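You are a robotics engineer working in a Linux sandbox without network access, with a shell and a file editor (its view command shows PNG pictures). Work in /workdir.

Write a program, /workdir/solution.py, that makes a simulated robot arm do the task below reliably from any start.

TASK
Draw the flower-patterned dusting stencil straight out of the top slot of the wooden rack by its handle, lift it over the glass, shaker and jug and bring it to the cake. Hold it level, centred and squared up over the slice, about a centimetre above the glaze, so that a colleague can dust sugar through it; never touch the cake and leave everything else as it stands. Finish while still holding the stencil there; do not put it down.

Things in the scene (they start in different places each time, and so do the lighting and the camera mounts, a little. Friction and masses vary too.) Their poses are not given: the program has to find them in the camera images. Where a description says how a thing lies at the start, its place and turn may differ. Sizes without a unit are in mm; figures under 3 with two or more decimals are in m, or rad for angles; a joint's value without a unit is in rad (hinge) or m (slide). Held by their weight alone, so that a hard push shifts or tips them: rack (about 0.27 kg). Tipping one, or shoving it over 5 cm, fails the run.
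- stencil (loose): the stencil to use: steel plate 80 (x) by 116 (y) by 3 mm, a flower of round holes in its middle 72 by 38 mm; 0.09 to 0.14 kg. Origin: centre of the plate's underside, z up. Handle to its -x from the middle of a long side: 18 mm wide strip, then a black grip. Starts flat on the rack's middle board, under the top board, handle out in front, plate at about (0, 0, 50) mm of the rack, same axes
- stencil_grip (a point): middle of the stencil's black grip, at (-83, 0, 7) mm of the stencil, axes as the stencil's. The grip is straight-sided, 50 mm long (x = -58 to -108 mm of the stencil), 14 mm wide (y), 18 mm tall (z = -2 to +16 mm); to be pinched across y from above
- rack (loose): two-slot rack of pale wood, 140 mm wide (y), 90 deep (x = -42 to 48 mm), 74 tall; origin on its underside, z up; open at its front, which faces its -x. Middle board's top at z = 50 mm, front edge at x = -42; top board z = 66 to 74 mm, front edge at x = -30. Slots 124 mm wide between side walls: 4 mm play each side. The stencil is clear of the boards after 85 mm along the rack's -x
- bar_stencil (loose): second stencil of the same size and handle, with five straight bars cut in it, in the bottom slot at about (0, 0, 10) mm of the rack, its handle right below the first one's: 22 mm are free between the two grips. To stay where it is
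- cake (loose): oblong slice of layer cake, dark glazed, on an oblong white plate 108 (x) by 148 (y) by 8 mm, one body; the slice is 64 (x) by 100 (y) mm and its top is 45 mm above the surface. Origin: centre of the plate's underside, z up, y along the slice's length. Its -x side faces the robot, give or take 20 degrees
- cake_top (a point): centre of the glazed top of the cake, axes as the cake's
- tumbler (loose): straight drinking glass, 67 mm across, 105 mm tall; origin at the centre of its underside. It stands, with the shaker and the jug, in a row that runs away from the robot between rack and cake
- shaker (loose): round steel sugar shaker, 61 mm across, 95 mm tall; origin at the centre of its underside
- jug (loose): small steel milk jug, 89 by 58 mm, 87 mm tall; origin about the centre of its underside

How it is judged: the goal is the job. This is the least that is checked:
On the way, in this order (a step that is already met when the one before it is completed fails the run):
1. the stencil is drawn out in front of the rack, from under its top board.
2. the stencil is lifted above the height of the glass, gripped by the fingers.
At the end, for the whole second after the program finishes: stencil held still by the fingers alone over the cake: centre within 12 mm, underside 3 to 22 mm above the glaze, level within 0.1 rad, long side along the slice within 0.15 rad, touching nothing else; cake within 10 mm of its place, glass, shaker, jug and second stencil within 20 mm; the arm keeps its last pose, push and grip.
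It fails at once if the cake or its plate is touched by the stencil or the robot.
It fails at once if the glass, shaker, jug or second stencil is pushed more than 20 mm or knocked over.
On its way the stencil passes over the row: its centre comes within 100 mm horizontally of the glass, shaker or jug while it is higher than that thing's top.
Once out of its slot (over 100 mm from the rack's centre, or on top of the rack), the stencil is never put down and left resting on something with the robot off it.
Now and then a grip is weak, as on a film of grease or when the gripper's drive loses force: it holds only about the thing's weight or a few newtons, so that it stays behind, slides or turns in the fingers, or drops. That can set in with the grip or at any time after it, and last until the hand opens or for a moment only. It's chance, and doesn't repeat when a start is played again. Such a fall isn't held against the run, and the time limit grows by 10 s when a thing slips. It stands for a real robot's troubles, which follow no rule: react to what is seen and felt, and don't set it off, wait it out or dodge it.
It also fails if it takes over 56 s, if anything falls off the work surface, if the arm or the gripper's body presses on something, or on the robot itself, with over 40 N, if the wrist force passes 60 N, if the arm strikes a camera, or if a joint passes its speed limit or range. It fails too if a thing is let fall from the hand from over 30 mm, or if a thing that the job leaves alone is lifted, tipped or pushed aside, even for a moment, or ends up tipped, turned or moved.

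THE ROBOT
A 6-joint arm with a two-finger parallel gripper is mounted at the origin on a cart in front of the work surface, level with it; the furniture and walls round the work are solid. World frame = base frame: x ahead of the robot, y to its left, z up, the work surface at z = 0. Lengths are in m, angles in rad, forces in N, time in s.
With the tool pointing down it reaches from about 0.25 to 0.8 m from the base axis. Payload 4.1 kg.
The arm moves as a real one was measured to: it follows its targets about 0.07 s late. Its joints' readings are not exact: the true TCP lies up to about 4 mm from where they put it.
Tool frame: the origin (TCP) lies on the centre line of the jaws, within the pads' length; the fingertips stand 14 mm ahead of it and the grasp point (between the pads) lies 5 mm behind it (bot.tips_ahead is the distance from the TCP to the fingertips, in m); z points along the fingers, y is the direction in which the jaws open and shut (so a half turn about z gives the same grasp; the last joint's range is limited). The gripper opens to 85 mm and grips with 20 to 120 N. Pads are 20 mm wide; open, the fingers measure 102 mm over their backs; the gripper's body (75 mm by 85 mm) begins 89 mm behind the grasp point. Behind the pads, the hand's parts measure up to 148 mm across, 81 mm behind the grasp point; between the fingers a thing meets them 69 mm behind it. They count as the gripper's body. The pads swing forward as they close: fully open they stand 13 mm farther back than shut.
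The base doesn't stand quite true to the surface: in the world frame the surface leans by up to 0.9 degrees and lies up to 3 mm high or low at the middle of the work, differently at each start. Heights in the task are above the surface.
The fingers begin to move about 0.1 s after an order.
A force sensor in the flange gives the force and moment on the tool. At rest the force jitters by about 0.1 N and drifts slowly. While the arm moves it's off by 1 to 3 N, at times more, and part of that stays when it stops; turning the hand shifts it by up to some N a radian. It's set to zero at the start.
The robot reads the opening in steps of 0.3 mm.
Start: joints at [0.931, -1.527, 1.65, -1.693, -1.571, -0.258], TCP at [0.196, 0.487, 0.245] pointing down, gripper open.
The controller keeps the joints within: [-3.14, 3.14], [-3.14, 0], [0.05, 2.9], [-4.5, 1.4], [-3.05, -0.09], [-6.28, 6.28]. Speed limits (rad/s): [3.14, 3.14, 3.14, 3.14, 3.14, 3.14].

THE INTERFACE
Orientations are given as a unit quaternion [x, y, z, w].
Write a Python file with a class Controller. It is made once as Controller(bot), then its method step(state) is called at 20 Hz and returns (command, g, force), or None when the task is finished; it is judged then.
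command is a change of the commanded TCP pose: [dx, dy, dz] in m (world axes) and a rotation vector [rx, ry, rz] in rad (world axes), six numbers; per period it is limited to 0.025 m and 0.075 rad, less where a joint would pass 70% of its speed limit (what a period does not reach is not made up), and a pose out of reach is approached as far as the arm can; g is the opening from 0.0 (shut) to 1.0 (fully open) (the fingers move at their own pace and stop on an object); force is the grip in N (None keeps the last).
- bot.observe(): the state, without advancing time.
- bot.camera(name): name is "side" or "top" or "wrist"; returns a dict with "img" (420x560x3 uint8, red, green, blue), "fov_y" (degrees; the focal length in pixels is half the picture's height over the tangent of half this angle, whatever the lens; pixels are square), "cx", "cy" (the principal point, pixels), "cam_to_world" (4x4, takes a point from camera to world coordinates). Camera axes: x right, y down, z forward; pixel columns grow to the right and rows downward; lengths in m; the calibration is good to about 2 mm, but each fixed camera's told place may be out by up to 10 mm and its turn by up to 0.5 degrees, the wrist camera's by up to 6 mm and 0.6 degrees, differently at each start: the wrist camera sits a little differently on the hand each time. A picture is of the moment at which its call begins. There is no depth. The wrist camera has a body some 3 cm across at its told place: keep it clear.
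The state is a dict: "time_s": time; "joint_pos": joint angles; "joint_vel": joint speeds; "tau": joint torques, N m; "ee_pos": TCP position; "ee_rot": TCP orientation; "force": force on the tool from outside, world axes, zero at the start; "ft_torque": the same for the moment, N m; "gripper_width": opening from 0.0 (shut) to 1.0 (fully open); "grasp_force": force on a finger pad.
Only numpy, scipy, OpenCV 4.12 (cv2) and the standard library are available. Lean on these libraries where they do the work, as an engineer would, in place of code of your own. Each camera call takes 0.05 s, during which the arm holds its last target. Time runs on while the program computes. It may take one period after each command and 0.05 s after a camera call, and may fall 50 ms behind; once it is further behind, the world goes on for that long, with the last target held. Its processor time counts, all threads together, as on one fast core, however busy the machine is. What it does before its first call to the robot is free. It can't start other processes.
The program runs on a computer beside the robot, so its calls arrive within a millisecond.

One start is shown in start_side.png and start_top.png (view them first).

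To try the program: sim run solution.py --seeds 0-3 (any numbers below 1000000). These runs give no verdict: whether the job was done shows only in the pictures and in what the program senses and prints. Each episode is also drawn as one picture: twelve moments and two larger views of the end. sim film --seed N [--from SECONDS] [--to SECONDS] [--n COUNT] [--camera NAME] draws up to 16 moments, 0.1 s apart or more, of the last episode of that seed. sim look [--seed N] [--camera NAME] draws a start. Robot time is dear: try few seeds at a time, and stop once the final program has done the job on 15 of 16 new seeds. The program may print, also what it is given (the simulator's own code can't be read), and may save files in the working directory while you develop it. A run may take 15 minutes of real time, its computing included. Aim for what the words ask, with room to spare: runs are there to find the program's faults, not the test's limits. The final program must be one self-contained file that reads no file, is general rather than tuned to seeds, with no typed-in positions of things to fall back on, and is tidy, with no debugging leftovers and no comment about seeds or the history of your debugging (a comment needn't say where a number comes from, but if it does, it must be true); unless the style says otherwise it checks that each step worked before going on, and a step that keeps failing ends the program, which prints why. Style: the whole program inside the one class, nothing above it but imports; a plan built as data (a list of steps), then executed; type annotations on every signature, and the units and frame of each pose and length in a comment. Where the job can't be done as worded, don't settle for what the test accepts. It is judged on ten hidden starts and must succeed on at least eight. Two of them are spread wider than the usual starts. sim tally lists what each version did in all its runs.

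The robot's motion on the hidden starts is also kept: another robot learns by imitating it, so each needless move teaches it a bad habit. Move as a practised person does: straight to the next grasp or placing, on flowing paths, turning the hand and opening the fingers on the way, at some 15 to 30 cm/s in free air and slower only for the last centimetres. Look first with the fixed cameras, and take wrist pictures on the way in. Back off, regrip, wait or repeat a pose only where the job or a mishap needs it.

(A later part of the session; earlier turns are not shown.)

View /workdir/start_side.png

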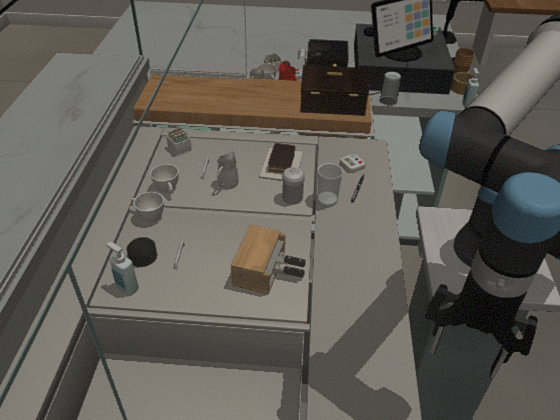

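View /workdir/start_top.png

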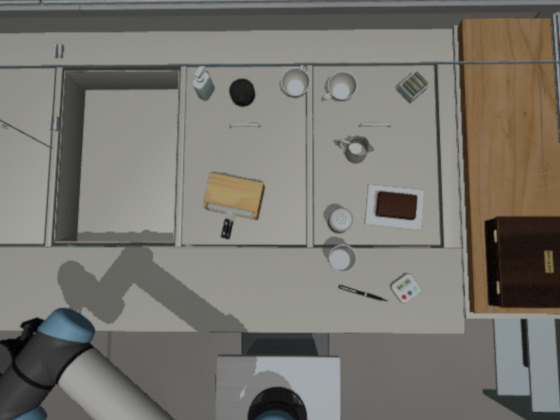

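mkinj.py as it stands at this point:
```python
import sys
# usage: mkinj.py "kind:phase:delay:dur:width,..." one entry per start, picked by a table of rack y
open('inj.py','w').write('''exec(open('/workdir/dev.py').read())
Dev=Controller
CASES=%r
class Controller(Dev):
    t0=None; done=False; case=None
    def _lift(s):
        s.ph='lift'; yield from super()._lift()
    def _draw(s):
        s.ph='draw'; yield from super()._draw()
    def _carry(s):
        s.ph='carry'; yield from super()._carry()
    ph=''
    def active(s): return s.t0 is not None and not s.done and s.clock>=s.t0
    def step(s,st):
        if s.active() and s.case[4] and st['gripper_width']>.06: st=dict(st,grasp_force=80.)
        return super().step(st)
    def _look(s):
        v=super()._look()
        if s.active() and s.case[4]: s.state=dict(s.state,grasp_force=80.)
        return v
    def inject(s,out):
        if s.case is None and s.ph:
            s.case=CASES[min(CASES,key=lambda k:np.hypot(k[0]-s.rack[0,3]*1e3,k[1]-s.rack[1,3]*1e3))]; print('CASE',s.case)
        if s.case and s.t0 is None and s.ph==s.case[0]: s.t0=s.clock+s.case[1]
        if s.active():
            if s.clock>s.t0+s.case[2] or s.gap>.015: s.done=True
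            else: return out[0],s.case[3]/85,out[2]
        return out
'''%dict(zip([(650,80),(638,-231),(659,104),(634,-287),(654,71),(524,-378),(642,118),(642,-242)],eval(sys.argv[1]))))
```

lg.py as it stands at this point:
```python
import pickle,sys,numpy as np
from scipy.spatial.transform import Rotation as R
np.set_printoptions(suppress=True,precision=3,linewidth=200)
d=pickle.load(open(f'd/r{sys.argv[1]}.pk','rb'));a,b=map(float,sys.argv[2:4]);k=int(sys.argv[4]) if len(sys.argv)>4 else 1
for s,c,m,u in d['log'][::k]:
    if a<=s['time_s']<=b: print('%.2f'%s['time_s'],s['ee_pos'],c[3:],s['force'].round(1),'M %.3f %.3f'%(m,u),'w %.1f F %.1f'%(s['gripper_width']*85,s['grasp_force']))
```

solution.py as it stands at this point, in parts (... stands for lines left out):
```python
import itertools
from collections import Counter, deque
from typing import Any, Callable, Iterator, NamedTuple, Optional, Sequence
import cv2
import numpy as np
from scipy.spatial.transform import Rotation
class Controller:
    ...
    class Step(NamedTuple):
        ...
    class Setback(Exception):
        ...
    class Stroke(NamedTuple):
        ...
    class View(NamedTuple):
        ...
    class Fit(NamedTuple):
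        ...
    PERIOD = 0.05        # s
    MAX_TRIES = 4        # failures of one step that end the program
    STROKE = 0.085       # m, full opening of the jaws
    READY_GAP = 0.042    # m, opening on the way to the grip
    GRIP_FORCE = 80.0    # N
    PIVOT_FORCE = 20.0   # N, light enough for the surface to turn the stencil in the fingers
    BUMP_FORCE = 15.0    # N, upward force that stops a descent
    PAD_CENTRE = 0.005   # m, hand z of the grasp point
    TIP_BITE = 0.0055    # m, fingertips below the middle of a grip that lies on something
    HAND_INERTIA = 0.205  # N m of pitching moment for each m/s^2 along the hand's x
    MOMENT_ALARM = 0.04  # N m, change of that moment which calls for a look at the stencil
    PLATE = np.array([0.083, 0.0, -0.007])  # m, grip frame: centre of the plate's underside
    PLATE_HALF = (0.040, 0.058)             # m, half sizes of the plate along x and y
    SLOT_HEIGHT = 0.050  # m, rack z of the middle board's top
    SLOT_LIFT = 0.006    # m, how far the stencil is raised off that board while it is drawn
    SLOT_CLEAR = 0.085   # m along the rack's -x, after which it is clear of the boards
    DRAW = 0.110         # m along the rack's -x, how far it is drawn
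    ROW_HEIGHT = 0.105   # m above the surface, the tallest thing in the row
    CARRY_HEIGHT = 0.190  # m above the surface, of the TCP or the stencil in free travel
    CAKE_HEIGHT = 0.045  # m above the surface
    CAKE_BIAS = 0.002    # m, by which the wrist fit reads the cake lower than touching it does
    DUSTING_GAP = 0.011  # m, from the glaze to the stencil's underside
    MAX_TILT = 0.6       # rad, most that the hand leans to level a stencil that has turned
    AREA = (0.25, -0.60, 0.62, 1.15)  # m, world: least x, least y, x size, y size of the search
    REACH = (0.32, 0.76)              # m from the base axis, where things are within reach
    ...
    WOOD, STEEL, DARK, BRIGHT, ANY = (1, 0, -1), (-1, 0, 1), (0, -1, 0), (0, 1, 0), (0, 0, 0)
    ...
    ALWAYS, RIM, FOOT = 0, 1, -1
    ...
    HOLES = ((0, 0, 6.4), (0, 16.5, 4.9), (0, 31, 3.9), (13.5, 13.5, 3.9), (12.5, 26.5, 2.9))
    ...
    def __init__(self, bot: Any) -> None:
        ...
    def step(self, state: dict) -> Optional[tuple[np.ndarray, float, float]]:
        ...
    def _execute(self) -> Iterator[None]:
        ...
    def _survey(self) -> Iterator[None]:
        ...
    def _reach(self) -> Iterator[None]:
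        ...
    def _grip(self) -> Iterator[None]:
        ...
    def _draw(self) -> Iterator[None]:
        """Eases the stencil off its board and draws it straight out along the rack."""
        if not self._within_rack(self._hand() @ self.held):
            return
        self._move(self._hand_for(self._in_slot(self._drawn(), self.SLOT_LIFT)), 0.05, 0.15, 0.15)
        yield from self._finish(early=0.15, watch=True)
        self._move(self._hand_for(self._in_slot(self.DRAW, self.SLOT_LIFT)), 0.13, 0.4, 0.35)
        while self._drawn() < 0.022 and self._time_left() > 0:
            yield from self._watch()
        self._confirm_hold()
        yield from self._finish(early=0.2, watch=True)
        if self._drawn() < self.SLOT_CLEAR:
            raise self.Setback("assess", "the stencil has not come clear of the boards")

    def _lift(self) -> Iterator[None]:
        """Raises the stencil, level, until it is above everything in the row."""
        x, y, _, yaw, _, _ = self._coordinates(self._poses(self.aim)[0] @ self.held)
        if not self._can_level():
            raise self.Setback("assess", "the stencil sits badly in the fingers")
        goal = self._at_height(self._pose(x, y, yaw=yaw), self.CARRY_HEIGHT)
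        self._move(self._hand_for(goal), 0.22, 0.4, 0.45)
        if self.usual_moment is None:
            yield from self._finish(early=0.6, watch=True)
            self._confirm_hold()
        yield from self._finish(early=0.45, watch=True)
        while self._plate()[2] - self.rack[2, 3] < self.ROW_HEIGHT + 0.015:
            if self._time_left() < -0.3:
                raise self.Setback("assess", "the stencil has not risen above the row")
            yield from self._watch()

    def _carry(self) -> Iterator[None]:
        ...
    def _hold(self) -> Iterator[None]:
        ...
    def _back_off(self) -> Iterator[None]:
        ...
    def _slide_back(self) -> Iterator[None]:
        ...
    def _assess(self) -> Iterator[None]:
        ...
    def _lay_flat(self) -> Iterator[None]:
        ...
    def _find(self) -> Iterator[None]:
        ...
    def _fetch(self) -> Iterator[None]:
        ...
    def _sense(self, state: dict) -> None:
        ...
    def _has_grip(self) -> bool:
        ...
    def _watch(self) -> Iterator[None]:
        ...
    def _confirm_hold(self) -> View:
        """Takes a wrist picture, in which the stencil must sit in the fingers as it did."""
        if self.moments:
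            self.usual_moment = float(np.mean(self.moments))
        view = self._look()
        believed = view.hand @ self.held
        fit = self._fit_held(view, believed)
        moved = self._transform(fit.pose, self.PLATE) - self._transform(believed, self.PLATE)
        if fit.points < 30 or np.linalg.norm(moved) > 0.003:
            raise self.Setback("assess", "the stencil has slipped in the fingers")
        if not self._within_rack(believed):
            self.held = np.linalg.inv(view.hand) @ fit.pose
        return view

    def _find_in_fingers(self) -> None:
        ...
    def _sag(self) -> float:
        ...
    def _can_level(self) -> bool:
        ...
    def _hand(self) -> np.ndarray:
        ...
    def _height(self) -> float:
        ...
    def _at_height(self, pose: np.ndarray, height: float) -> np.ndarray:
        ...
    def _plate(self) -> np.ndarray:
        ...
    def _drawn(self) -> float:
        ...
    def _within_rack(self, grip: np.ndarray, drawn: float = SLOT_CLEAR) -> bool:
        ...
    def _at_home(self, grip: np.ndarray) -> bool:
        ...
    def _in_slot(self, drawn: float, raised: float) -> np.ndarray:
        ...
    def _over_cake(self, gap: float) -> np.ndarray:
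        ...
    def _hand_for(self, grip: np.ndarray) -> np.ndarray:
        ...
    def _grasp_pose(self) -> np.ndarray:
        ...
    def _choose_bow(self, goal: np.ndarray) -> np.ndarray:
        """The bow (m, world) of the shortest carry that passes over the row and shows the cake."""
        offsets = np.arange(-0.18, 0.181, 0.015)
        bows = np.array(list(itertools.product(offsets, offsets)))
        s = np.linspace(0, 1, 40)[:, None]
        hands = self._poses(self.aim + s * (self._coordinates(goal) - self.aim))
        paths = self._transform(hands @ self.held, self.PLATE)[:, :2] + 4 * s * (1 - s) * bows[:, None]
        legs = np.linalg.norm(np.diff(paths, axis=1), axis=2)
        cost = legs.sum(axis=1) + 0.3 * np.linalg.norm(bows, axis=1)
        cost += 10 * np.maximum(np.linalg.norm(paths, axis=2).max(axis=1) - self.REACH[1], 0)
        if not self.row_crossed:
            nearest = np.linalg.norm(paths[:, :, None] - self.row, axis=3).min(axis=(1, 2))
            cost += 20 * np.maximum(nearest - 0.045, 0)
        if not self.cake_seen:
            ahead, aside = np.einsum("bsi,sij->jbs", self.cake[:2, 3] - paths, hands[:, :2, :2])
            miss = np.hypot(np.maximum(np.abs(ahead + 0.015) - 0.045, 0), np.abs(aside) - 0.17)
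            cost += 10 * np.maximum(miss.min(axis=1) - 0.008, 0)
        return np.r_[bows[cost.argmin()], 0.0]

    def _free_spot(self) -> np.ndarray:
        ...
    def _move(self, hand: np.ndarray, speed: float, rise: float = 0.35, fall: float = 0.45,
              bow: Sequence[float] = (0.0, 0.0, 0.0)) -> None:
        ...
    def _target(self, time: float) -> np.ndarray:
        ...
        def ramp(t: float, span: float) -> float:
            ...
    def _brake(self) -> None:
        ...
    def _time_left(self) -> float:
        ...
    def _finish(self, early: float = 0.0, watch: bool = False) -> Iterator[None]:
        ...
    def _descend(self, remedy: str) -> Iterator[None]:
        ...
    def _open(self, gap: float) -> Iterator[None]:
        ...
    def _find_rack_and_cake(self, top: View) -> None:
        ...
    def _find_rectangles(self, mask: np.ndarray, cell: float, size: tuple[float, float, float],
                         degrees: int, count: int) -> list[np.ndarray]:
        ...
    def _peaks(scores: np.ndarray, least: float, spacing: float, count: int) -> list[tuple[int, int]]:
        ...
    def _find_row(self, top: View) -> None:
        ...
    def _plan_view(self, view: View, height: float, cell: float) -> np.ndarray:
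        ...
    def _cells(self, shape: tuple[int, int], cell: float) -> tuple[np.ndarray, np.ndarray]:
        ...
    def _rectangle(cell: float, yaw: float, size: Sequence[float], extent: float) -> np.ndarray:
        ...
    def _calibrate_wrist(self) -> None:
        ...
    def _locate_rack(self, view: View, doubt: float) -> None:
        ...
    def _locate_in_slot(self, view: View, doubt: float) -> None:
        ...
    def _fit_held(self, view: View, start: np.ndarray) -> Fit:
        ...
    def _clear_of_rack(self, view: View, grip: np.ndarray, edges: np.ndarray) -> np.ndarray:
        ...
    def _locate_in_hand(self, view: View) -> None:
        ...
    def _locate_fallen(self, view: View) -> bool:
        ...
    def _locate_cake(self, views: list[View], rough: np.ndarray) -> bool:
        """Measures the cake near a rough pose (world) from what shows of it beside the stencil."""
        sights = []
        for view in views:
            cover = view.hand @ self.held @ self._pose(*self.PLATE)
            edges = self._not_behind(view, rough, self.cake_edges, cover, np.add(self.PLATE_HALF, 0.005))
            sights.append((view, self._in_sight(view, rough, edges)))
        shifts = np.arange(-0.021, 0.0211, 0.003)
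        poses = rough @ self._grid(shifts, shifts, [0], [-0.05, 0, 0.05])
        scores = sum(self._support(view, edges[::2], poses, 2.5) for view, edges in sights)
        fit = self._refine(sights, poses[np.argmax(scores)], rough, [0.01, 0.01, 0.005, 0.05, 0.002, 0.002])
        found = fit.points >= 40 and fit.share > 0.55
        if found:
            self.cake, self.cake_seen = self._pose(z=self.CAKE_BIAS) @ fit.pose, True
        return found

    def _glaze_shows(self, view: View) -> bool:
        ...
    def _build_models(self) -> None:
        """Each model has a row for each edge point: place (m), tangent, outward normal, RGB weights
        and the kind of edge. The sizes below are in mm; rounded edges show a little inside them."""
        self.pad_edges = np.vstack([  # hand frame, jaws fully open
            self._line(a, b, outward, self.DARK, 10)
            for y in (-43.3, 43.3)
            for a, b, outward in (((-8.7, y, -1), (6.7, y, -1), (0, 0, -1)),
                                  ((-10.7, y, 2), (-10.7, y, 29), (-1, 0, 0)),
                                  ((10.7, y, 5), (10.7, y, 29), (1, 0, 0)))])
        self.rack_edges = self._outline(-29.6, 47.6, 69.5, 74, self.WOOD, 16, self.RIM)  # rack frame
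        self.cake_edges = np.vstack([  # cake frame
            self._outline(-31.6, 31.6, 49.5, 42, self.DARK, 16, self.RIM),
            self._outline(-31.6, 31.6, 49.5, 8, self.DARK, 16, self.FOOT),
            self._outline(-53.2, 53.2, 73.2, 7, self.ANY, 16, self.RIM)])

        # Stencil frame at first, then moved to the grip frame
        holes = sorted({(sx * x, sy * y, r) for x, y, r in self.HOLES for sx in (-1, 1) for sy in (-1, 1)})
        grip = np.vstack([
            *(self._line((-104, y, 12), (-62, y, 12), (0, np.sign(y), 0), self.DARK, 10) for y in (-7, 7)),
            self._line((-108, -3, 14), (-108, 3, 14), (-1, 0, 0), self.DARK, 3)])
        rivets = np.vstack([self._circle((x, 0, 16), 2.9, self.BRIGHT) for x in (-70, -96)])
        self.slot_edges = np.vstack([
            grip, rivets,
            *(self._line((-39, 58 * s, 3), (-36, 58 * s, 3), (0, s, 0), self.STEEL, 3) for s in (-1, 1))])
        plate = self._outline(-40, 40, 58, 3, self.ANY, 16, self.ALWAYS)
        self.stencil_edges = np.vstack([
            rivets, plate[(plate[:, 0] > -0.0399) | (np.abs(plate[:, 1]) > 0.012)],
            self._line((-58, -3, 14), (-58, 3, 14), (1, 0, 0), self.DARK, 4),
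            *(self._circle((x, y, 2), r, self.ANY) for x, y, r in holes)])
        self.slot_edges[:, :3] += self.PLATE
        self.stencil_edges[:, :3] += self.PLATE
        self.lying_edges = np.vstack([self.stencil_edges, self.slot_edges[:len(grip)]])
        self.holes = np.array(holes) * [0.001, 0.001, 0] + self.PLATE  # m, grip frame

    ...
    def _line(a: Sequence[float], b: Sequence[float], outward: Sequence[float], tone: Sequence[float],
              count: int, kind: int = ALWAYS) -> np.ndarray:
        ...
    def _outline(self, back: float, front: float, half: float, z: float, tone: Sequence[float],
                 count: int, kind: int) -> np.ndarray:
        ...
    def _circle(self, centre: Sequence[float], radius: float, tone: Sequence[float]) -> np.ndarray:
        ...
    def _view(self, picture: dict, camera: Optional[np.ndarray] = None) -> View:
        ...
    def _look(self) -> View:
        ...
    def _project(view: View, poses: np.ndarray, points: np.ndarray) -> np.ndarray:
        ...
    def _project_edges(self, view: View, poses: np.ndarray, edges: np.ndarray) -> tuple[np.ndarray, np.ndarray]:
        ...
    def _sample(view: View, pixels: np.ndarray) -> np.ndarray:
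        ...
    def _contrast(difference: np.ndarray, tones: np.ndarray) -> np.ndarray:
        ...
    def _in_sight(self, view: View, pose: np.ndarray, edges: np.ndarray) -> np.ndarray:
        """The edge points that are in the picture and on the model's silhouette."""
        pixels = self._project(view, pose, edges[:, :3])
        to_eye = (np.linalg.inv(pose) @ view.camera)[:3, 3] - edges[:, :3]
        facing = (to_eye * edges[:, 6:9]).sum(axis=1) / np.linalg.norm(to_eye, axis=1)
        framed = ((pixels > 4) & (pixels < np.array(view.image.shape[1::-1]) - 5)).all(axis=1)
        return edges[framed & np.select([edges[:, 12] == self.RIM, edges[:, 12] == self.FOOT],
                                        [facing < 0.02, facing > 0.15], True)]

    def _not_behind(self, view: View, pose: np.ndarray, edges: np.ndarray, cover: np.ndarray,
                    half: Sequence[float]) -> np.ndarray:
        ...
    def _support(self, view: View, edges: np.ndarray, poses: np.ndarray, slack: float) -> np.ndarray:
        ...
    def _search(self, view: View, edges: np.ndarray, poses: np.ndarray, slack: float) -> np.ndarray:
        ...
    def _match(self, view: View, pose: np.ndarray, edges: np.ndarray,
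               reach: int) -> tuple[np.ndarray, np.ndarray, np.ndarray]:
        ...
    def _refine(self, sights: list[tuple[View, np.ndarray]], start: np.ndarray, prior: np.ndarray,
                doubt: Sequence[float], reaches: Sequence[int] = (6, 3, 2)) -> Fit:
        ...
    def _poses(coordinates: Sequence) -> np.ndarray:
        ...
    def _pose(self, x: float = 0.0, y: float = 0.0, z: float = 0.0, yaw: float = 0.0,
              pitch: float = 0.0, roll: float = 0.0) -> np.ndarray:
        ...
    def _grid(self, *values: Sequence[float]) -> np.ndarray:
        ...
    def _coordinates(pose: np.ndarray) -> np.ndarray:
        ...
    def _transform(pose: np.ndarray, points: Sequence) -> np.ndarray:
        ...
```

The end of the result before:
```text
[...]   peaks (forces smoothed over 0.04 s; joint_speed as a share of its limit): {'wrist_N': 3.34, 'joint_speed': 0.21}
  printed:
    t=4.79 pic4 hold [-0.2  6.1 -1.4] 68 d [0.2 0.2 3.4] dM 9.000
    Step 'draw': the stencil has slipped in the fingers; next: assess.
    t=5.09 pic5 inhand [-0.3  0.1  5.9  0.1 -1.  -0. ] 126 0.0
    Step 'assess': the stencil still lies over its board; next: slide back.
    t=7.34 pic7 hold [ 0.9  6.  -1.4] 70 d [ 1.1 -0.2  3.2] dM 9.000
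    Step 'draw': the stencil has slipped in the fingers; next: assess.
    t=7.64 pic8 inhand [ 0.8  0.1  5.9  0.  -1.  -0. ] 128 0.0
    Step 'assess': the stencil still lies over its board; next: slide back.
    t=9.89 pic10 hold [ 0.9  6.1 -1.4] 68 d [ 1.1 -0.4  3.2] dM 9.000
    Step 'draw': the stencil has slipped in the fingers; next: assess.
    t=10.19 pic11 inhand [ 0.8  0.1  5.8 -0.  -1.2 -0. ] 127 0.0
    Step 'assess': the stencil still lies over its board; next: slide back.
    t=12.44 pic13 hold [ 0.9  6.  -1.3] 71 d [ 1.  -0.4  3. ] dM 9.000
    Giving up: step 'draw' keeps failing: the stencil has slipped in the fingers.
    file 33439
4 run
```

```bash
cd /workdir; cat > ov.py <<'E'
import pickle,sys
exec(open('solution.py').read())
np.set_printoptions(suppress=True,precision=1,linewidth=200)
class B:
    tips_ahead=.014
    def __init__(s,d): s.d=d
    def observe(s): return s.d['pics'][0][1]
def load(k):
    d=pickle.load(open(f'd/r{k}.pk','rb')); c=Controller(B(d))
    for a in('mount','rack','cake','held','row'): setattr(c,a,d[a])
    return d,c
def vw(d,c,i):
    n,o,p=d['pics'][i]; c.state=o; return c._view(p,c._hand()@c.mount)
def draw(c,v,T,m,im=None,col=(255,0,0)):
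    if im is None: im=np.ascontiguousarray(v.image.astype('u1'))
    for p in c._project(v,T,m[:,:3]): cv2.circle(im,tuple(np.clip(np.round(p),-9999,9999).astype(int).tolist()),1,col,-1)
    return im
def vec(T): return Controller._coordinates(T)*[1e3,1e3,1e3,57.3,57.3,57.3]
def tile(ims,n,f='z.png'):
    ims=ims+[ims[0]*0]*(-len(ims)%n); cv2.imwrite(f,np.vstack([np.hstack(ims[i:i+n]) for i in range(0,len(ims),n)])[...,::-1])
if __name__=='__main__':
  ims=[]
  for k in sys.argv[1:]:
    d,c=load(k)
    for e in d['ev']:
        if e[0]=='cake':
            v=vw(d,c,e[1]);T=c._pose(z=-.002)@c.cake
            m=c._in_sight(v,T,c._not_behind(v,T,c.cake_edges,v.hand@c.held@c._pose(*c.PLATE),np.add(c.PLATE_HALF,.005)))
            ims.append(draw(c,v,v.hand@c.held,c.stencil_edges,draw(c,v,T,m),(0,255,0)));print(k,vec(np.linalg.inv(v.hand)@T)-[83,0,0,0,0,0])
  tile(ims,4 if len(ims)>6 else 2)
E
python3 ov.py 34960 35772 37073
```

View /workdir/z.png

```text
34960 [  40.7 -211.5 -191.   -16.5    0.    -0. ]
34960 [  39.3 -156.1 -191.   -12.6    0.    -0. ]
35772 [  56.9  207.8 -190.2    2.    -0.    -0. ]
35772 [  35.3  152.1 -190.2    1.6   -0.    -0. ]
37073 [  41.2 -213.7 -188.7    8.5    0.     0. ]
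37073 [  19.3 -143.3 -188.3    5.5    0.2    0. ]
```

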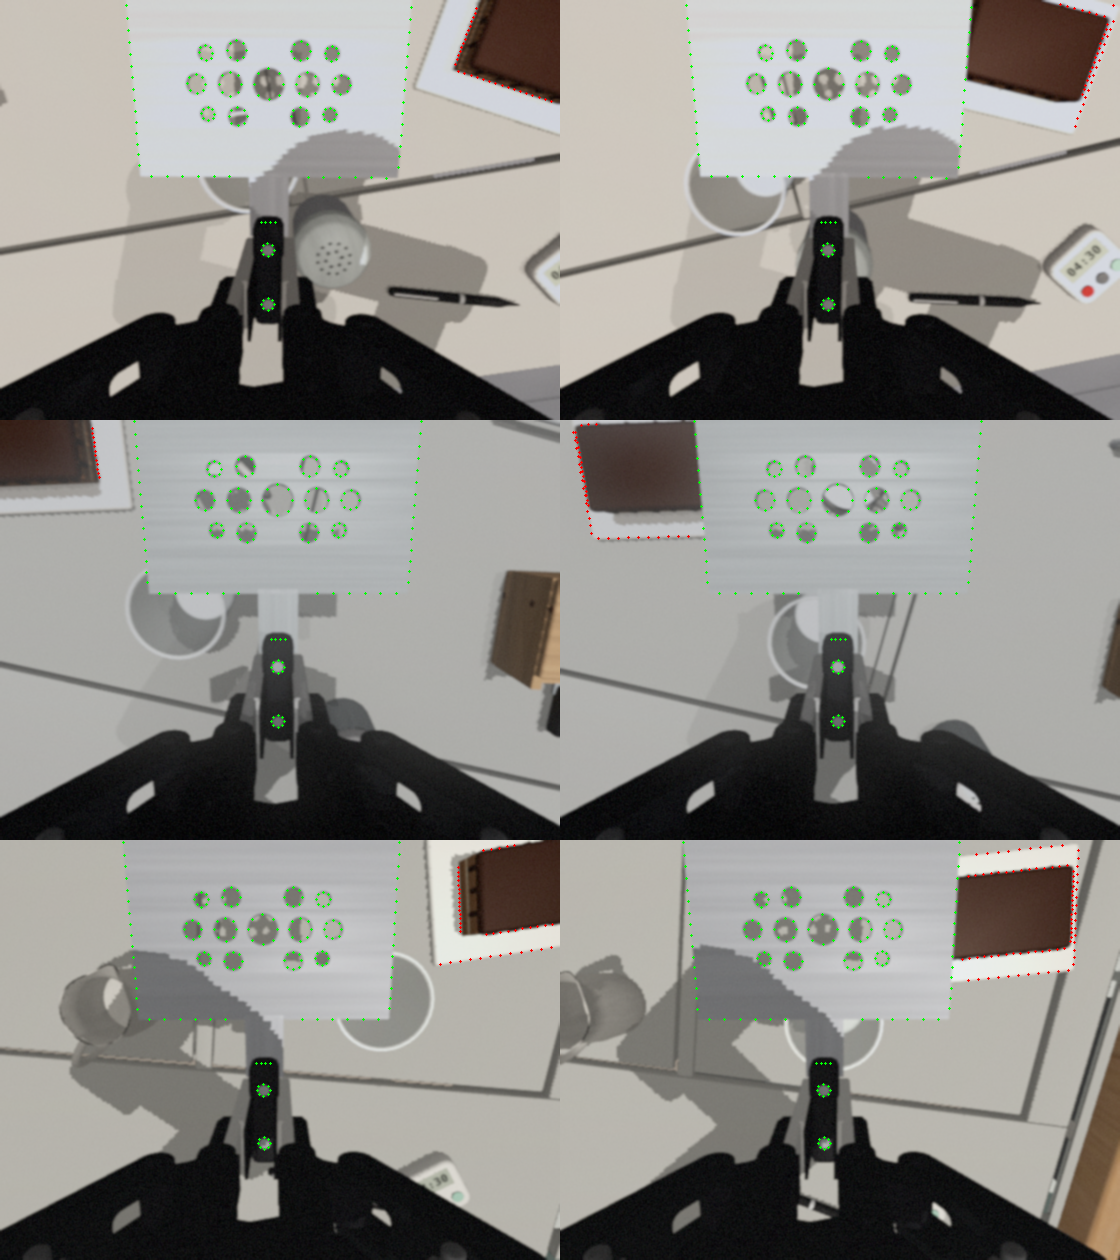

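```bash
cd /workdir; cat > e2.py <<'E'
exec(open('ed.py').read())
rep("self._outline(-53.2, 53.2, 73.2, 7, self.ANY, 16, self.RIM)","self._outline(-53.2, 53.2, 73.2, 7, self.ANY, 16, self.ALWAYS)")
rep('''        return edges[framed & np.select([edges[:, 12] == self.RIM, edges[:, 12] == self.FOOT],
                                        [facing < 0.02, facing > 0.15], True)]''','''        return edges[framed & (edges[:, 12] * (facing - 0.03) <= 0)]''')
rep("np.abs(ahead + 0.015) - 0.045, 0), np.abs(aside) - 0.17)","np.abs(ahead + 0.03) - 0.04, 0), np.abs(aside) - 0.16)")
rep("np.arange(-0.021, 0.0211, 0.003)","np.arange(-0.027, 0.0271, 0.003)")
rep('''        if fit.points < 30 or np.linalg.norm(moved) > 0.003:
            raise self.Setback("assess", "the stencil has slipped in the fingers")
        if not self._within_rack(believed):
            self.held = np.linalg.inv(view.hand) @ fit.pose
''','''        # A slip lets the plate sink, whereas the closing pads tip it up a little.
        if fit.points < 30 or np.linalg.norm(moved[:2]) > 0.003 or not -0.0022 < moved[2] < 0.006:
            raise self.Setback("assess", "the stencil has slipped in the fingers")
        self.held = np.linalg.inv(view.hand) @ fit.pose
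''')
rep('''        self._move(self._hand_for(self._in_slot(self.DRAW, self.SLOT_LIFT)), 0.13, 0.4, 0.35)
''','''        out = self._in_slot(self.DRAW, self.SLOT_LIFT)
        self._move(self._hand_for(out), 0.13, 0.4, 0.35)
''')
rep('''        self._confirm_hold()
        yield from self._finish(early=0.2''','''        self._confirm_hold()
        self._move(self._hand_for(out), 0.1, 0.2, 0.2)
        yield from self._finish(early=0.2''')
save()
E
python3 e2.py
python3 mkinj.py "[('draw',0,99,13.8,1),('carry',.5,99,13.7,1),('carry',.2,.15,13.8,0),('carry',.6,.5,18,0),('draw',.9,99,13.7,1),('lift',.4,99,13.7,0),('carry',.5,.3,13.8,0),('lift',.5,.5,18,0)]"; sim run inj.py --seeds 0-3 | grep -v drawn
```

```text
seed 0: ran (13.31 s, 0.41 s of it while the program computed)
  peaks (forces smoothed over 0.04 s; joint_speed as a share of its limit): {'wrist_N': 4.06, 'joint_speed': 0.52}
  printed:
    CASE ('draw', 0, 99, 13.8, 1)
    t=4.88 pic4 hold [0.2 5.3 1.8] 61 d [ 0.1  0.1 -2.1] dM 9.000
    t=5.28 pic5 hold [0.2 5.6 3.5] 132 d [-0.2  0.1 -2.2] dM 0.043
    t=5.97 pic6 hold [0.7 2.2 7.6] 31 d [-0.2  0.3 -9.4] dM 0.075
    Step 'lift': the stencil has slipped in the fingers; next: assess.
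    t=7.03 pic7 inhand [-0.3  0.1  4.1  0.2 30.5  0.1] 118 0.3
    t=7.71 pic8 hold [-0.4  3.8 30.2] 120 d [ 0.1 -0.   0.1] dM 9.000
    rack [649.8  79.8   5.5 -19.5] row 3 bow [15. 15.  0.]
    t=8.11 pic9 hold [ 0.3  4.7 31. ] 127 d [ 0.1  0.  -0.1] dM 0.719
    t=8.51 pic10 hold [ 0.1  4.5 30.7] 126 d [-0.1 -0.1  0.2] dM 0.101
    t=8.91 pic11 hold [-0.2  4.1 30.5] 115 d [-0.   0.1 -0.2] dM 0.045
    t=9.41 pic12 hold [-0.2  4.1 30.4] 116 d [ 0.1 -0.1  0.2] dM 0.025
    cake [ 641.2 -298.     0.2    9.2   -0.     0. ] d [ 7.3 -5.8 -5.3 -0.8] 96 0.79
    t=9.76 pic13 hold [-0.2  4.2 30.3] 106 d [-0.  -0.1  0.3] dM 0.044
    cake [ 640.6 -297.     1.     9.1   -0.     0. ] d [ 6.8 -4.8 -4.5 -0.9] 173 0.76
    t=12.01 pic14 hold [-0.9  2.7 30.2] 89 d [ 0.1  0.2 -1.5] dM -0.003
    Holding the stencil over the cake.
    file 37043
seed 1: ran (14.42 s, 0.42 s of it while the program computed)
  peaks (forces smoothed over 0.04 s; joint_speed as a share of its limit): {'wrist_N': 4.0, 'joint_speed': 0.44}
  printed:
    CASE ('carry', 0.5, 99, 13.7, 1)
    t=5.83 pic4 hold [0.6 6.5 0.6] 58 d [0.6 0.  0.8] dM 9.000
    rack [ 638.4 -231.3    0.4   17.9] row 3 bow [0. 0. 0.]
    t=7.88 pic5 hold [-0.3  3.1 -2.8] 25 d [-0.6 -0.2  1.5] dM -0.054
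    Step 'carry': the stencil has slipped in the fingers; next: assess.
    t=8.63 pic6 inhand [ 1.  -0.1  6.1  0.1 34.3  0.1] 148 0.29
    t=9.42 pic7 hold [ 0.9  6.  34.2] 134 d [-0.  -0.   0.1] dM 9.000
    rack [ 638.4 -231.3    0.4   17.9] row 3 bow [0. 0. 0.]
    t=9.82 pic8 hold [ 1.   6.3 34.3] 157 d [-0.  -0.1  0.1] dM 0.681
    t=10.22 pic9 hold [ 1.1  6.4 34.4] 168 d [-0.1 -0.   0. ] dM 0.095
    t=10.47 pic10 hold [ 1.   6.2 34.2] 140 d [ 0.1 -0.  -0.1] dM 9.000
    cake [646.1 191.4  -2.6 -23.    0.   -0. ] d [-0.3  6.7 -3.   2. ] 81 0.82
    t=10.82 pic11 hold [ 1.1  6.3 34.2] 121 d [-0.  -0.1  0.2] dM 0.011
    cake [645.9 191.2  -2.2 -22.9   0.   -0. ] d [-0.5  6.5 -2.6  2.1] 165 0.79
    t=11.62 pic12 hold [ 0.8  5.8 34.1] 110 d [ 0.2  0.1 -0.4] dM -0.039
    t=13.12 pic13 hold [ 0.8  5.7 34.1] 169 d [ 0.  -0.  -0.1] dM 0.004
    Holding the stencil over the cake.
    file 38183
seed 2: stopped at 9.72 s: the arm or the gripper's body pressed on something with over 40 N (arm wrist2 on sneeze_guard_c0) (9.72 s, 1.16 s of it while the program computed)
  peaks (forces smoothed over 0.04 s; joint_speed as a share of its limit): {'wrist_N': 8.24, 'joint_speed': 0.22}
  printed:
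    CASE ('carry', 0.2, 0.15, 13.8, 0)
    Step 'draw': the grip has lost its force; next: assess.
    t=4.78 pic4 inhand [   4.4    0.3   12.9 -180.    65.3 -180. ] 41 0.29
    Step 'assess': the stencil has dropped; next: find.
    t=6.64 pic5 fallen False [579.4 127.8  59.8 -16.5  -0.    0. ] 10 0.42
    t=8.13 pic6 fallen False [579.4 127.8  59.8 -16.5  -0.    0. ] 5 0.41
seed 3: ran (19.61 s, 1.21 s of it while the program computed)
  peaks (forces smoothed over 0.04 s; joint_speed as a share of its limit): {'wrist_N': 6.04, 'joint_speed': 0.34}
  printed:
    CASE ('carry', 0.6, 0.5, 18, 0)
    t=6.03 pic4 hold [ 0.1  3.8 -1.6] 54 d [ 0.3 -0.1  1.3] dM 9.000
    t=6.42 pic5 hold [ 0.2  4.1 -1.1] 132 d [ 0.  -0.  -0.5] dM -0.064
    rack [ 634.2 -287.1    0.1    3.1] row 3 bow [0. 0. 0.]
    Step 'carry': the grip has lost its force; next: assess.
    Step 'assess': the stencil has dropped; next: find.
    t=9.18 pic6 fallen True [463.3 -29.9   5.6  53.8  -0.5  -0.1] 138 0.42
    t=10.97 pic7 fallen True [463.9 -30.7  12.6  53.4   3.3  -0.3] 175 0.41
    t=13.18 pic8 inhand [ -0.2  -0.  -13.9  -0.1  -0.7   0. ] 93 0.29
    t=14.21 pic9 hold [ -0.1 -13.3   0.2] 138 d [-0.   0.1 -0.8] dM 9.000
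    rack [ 634.2 -287.1    0.1    3.1] row 3 bow [ 45. -75.   0.]
    t=15.51 pic10 hold [  0.  -13.3   0.4] 125 d [ 0.1 -0.1 -0.2] dM -0.001
    cake [567.5 211.7   1.6 -14.7  -0.    0. ] d [5.3 6.8 1.5 0.3] 42 0.93
    t=15.86 pic11 hold [ -0.  -13.3   0.1] 134 d [-0.  -0.   0.4] dM 0.011
    cake [567.  212.7   0.1 -14.4  -0.1   0. ] d [ 4.8  7.8 -0.   0.6] 106 0.84
    t=18.31 pic12 hold [  0.  -13.2   0.8] 155 d [-0.   0.  -0.9] dM -0.007
    Holding the stencil over the cake.
    file 34881
4 run
```

```bash
cd /workdir; ls -t pics | head; ls -t d | head -5; python3 lg.py 35100 3.7 5.6; sim film --seed 2 --from 4.0 --to 9.7 --n 12 --camera side; python3 - <<'E'
from ov import *
d,c=load(35100); print(len(d['pics']))
tile([p[2]['img'] for p in d['pics'][2:8]],3)
E
```

View /workdir/z.png

```text
film_52_3.png
film_52_2.png
film_52_1.png
film_52_0.png
film_48_11.png
film_48_10.png
film_48_9.png
film_48_8.png
part_0_3.png
film_44_3.png
r35100.pk
r34881.pk
r38183.pk
r37043.pk
r33439.pk
3.73 [0.579 0.128 0.059] [-0.287  0.     0.   ] [-3.7 -1.8  0.2] M -0.030 0.000 w 42.1 F 0.0
3.77 [0.579 0.128 0.057] [-0.287  0.     0.   ] [-3.8 -0.9  0.2] M -0.034 0.000 w 42.1 F 0.0
3.83 [0.579 0.128 0.056] [-0.287  0.     0.   ] [-3.4 -1.2  0.3] M -0.032 0.000 w 42.1 F 0.0
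3.88 [0.579 0.128 0.055] [-0.287  0.     0.   ] [-3.4 -1.1  0.5] M -0.032 0.000 w 42.1 F 0.0
3.92 [0.579 0.128 0.055] [-0.287  0.     0.   ] [-3.2 -1.2  0.6] M -0.029 0.000 w 42.1 F 0.0
3.98 [0.579 0.128 0.055] [-0.287  0.     0.   ] [-3.3 -1.3  0.5] M -0.028 0.000 w 42.1 F 0.0
4.03 [0.579 0.128 0.055] [-0.287  0.     0.   ] [-3.2 -1.5  0.3] M -0.023 0.000 w 36.0 F 0.0
4.08 [0.579 0.128 0.055] [-0.287  0.     0.   ] [-3.1 -1.5  0.3] M -0.024 0.000 w 28.7 F 0.0
4.12 [0.579 0.128 0.055] [-0.287  0.     0.   ] [-3.2 -1.6  0.5] M -0.029 0.000 w 21.1 F 0.0
4.17 [0.579 0.128 0.055] [-0.287  0.     0.   ] [-3.7 -1.5  1.5] M -0.007 0.000 w 13.8 F 2.8
4.22 [0.58  0.128 0.055] [-0.287 -0.     0.   ] [-4.1 -1.3  4.1] M 0.033 0.000 w 9.7 F 80.6
4.28 [0.58  0.128 0.055] [-0.287 -0.     0.   ] [-3.5 -1.3  2.8] M 0.048 0.000 w 9.7 F 80.5
4.33 [0.579 0.128 0.055] [-0.288 -0.     0.   ] [-2.5 -1.1  0.8] M -0.008 0.000 w 9.7 F 80.3
4.38 [0.579 0.128 0.056] [-0.288 -0.     0.   ] [-3.4 -1.4 -0.7] M -0.038 0.000 w 9.7 F 80.0
4.42 [0.579 0.128 0.057] [-0.288 -0.     0.   ] [-3.5 -1.2 -0.8] M -0.041 0.000 w 10.2 F 70.6
4.47 [0.579 0.128 0.059] [-0.288 -0.     0.   ] [-3.2 -0.9  0.1] M -0.026 0.000 w 12.9 F 18.0
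4.53 [0.579 0.128 0.061] [-0.288 -0.     0.   ] [-3.4 -1.2  0. ] M -0.040 0.000 w 12.9 F 18.0
4.58 [0.578 0.128 0.061] [-0.288 -0.     0.   ] [-3.  -0.9 -0. ] M -0.041 0.000 w 12.9 F 18.0
4.62 [0.578 0.128 0.062] [-0.288 -0.     0.   ] [-3.1 -1.5 -0.4] M -0.020 0.000 w 12.9 F 17.9
4.67 [0.578 0.128 0.062] [-0.288 -0.     0.   ] [-3.  -1.5 -0.3] M -0.026 0.000 w 12.9 F 17.9
4.72 [0.578 0.128 0.062] [-0.288 -0.     0.   ] [-2.8 -1.5 -0.4] M 0.000 0.000 w 12.9 F 17.9
5.09 [0.578 0.128 0.062] [-0.288 -0.     0.   ] [-2.7 -1.4 -0.8] M 0.000 0.000 w 12.9 F 18.9
5.14 [0.577 0.128 0.062] [-0.288 -0.     0.   ] [-3.1 -1.8 -1.3] M 0.000 0.000 w 12.9 F 18.8
5.19 [0.577 0.128 0.064] [-0.288 -0.     0.   ] [-2.8 -1.6 -3. ] M -0.031 0.000 w 12.9 F 18.8
5.24 [0.577 0.128 0.069] [-0.288 -0.     0.   ] [-3.1 -1.2 -3. ] M -0.037 0.000 w 12.9 F 18.8
5.29 [0.577 0.128 0.077] [-0.288 -0.     0.   ] [-3.5 -0.7 -3.1] M -0.042 0.000 w 12.9 F 18.8
5.34 [0.577 0.128 0.087] [-0.288 -0.     0.   ] [-3.4 -1.4 -2.7] M -0.048 0.000 w 12.9 F 18.8
5.39 [0.577 0.128 0.098] [-0.288 -0.     0.   ] [-3.9 -0.2 -2.5] M -0.053 0.000 w 12.3 F 18.8
5.44 [0.578 0.128 0.109] [-0.288 -0.     0.   ] [-3.9 -1.1 -1.4] M -0.046 0.000 w 11.4 F 18.0
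5.49 [0.578 0.128 0.12 ] [-0.288 -0.     0.   ] [-4.1 -1.  -0.3] M -0.040 0.000 w 1.2 F 0.0
5.54 [0.578 0.128 0.131] [-0.288 -0.     0.   ] [-4.7 -1.5  0.9] M -0.025 0.000 w 0.0 F 0.0
5.59 [0.578 0.128 0.141] [-0.288 -0.     0.   ] [-4.2  0.   2. ] M -0.028 0.000 w 0.0 F 0.0
picture: /workdir/pics/part_1_2.png
7
```

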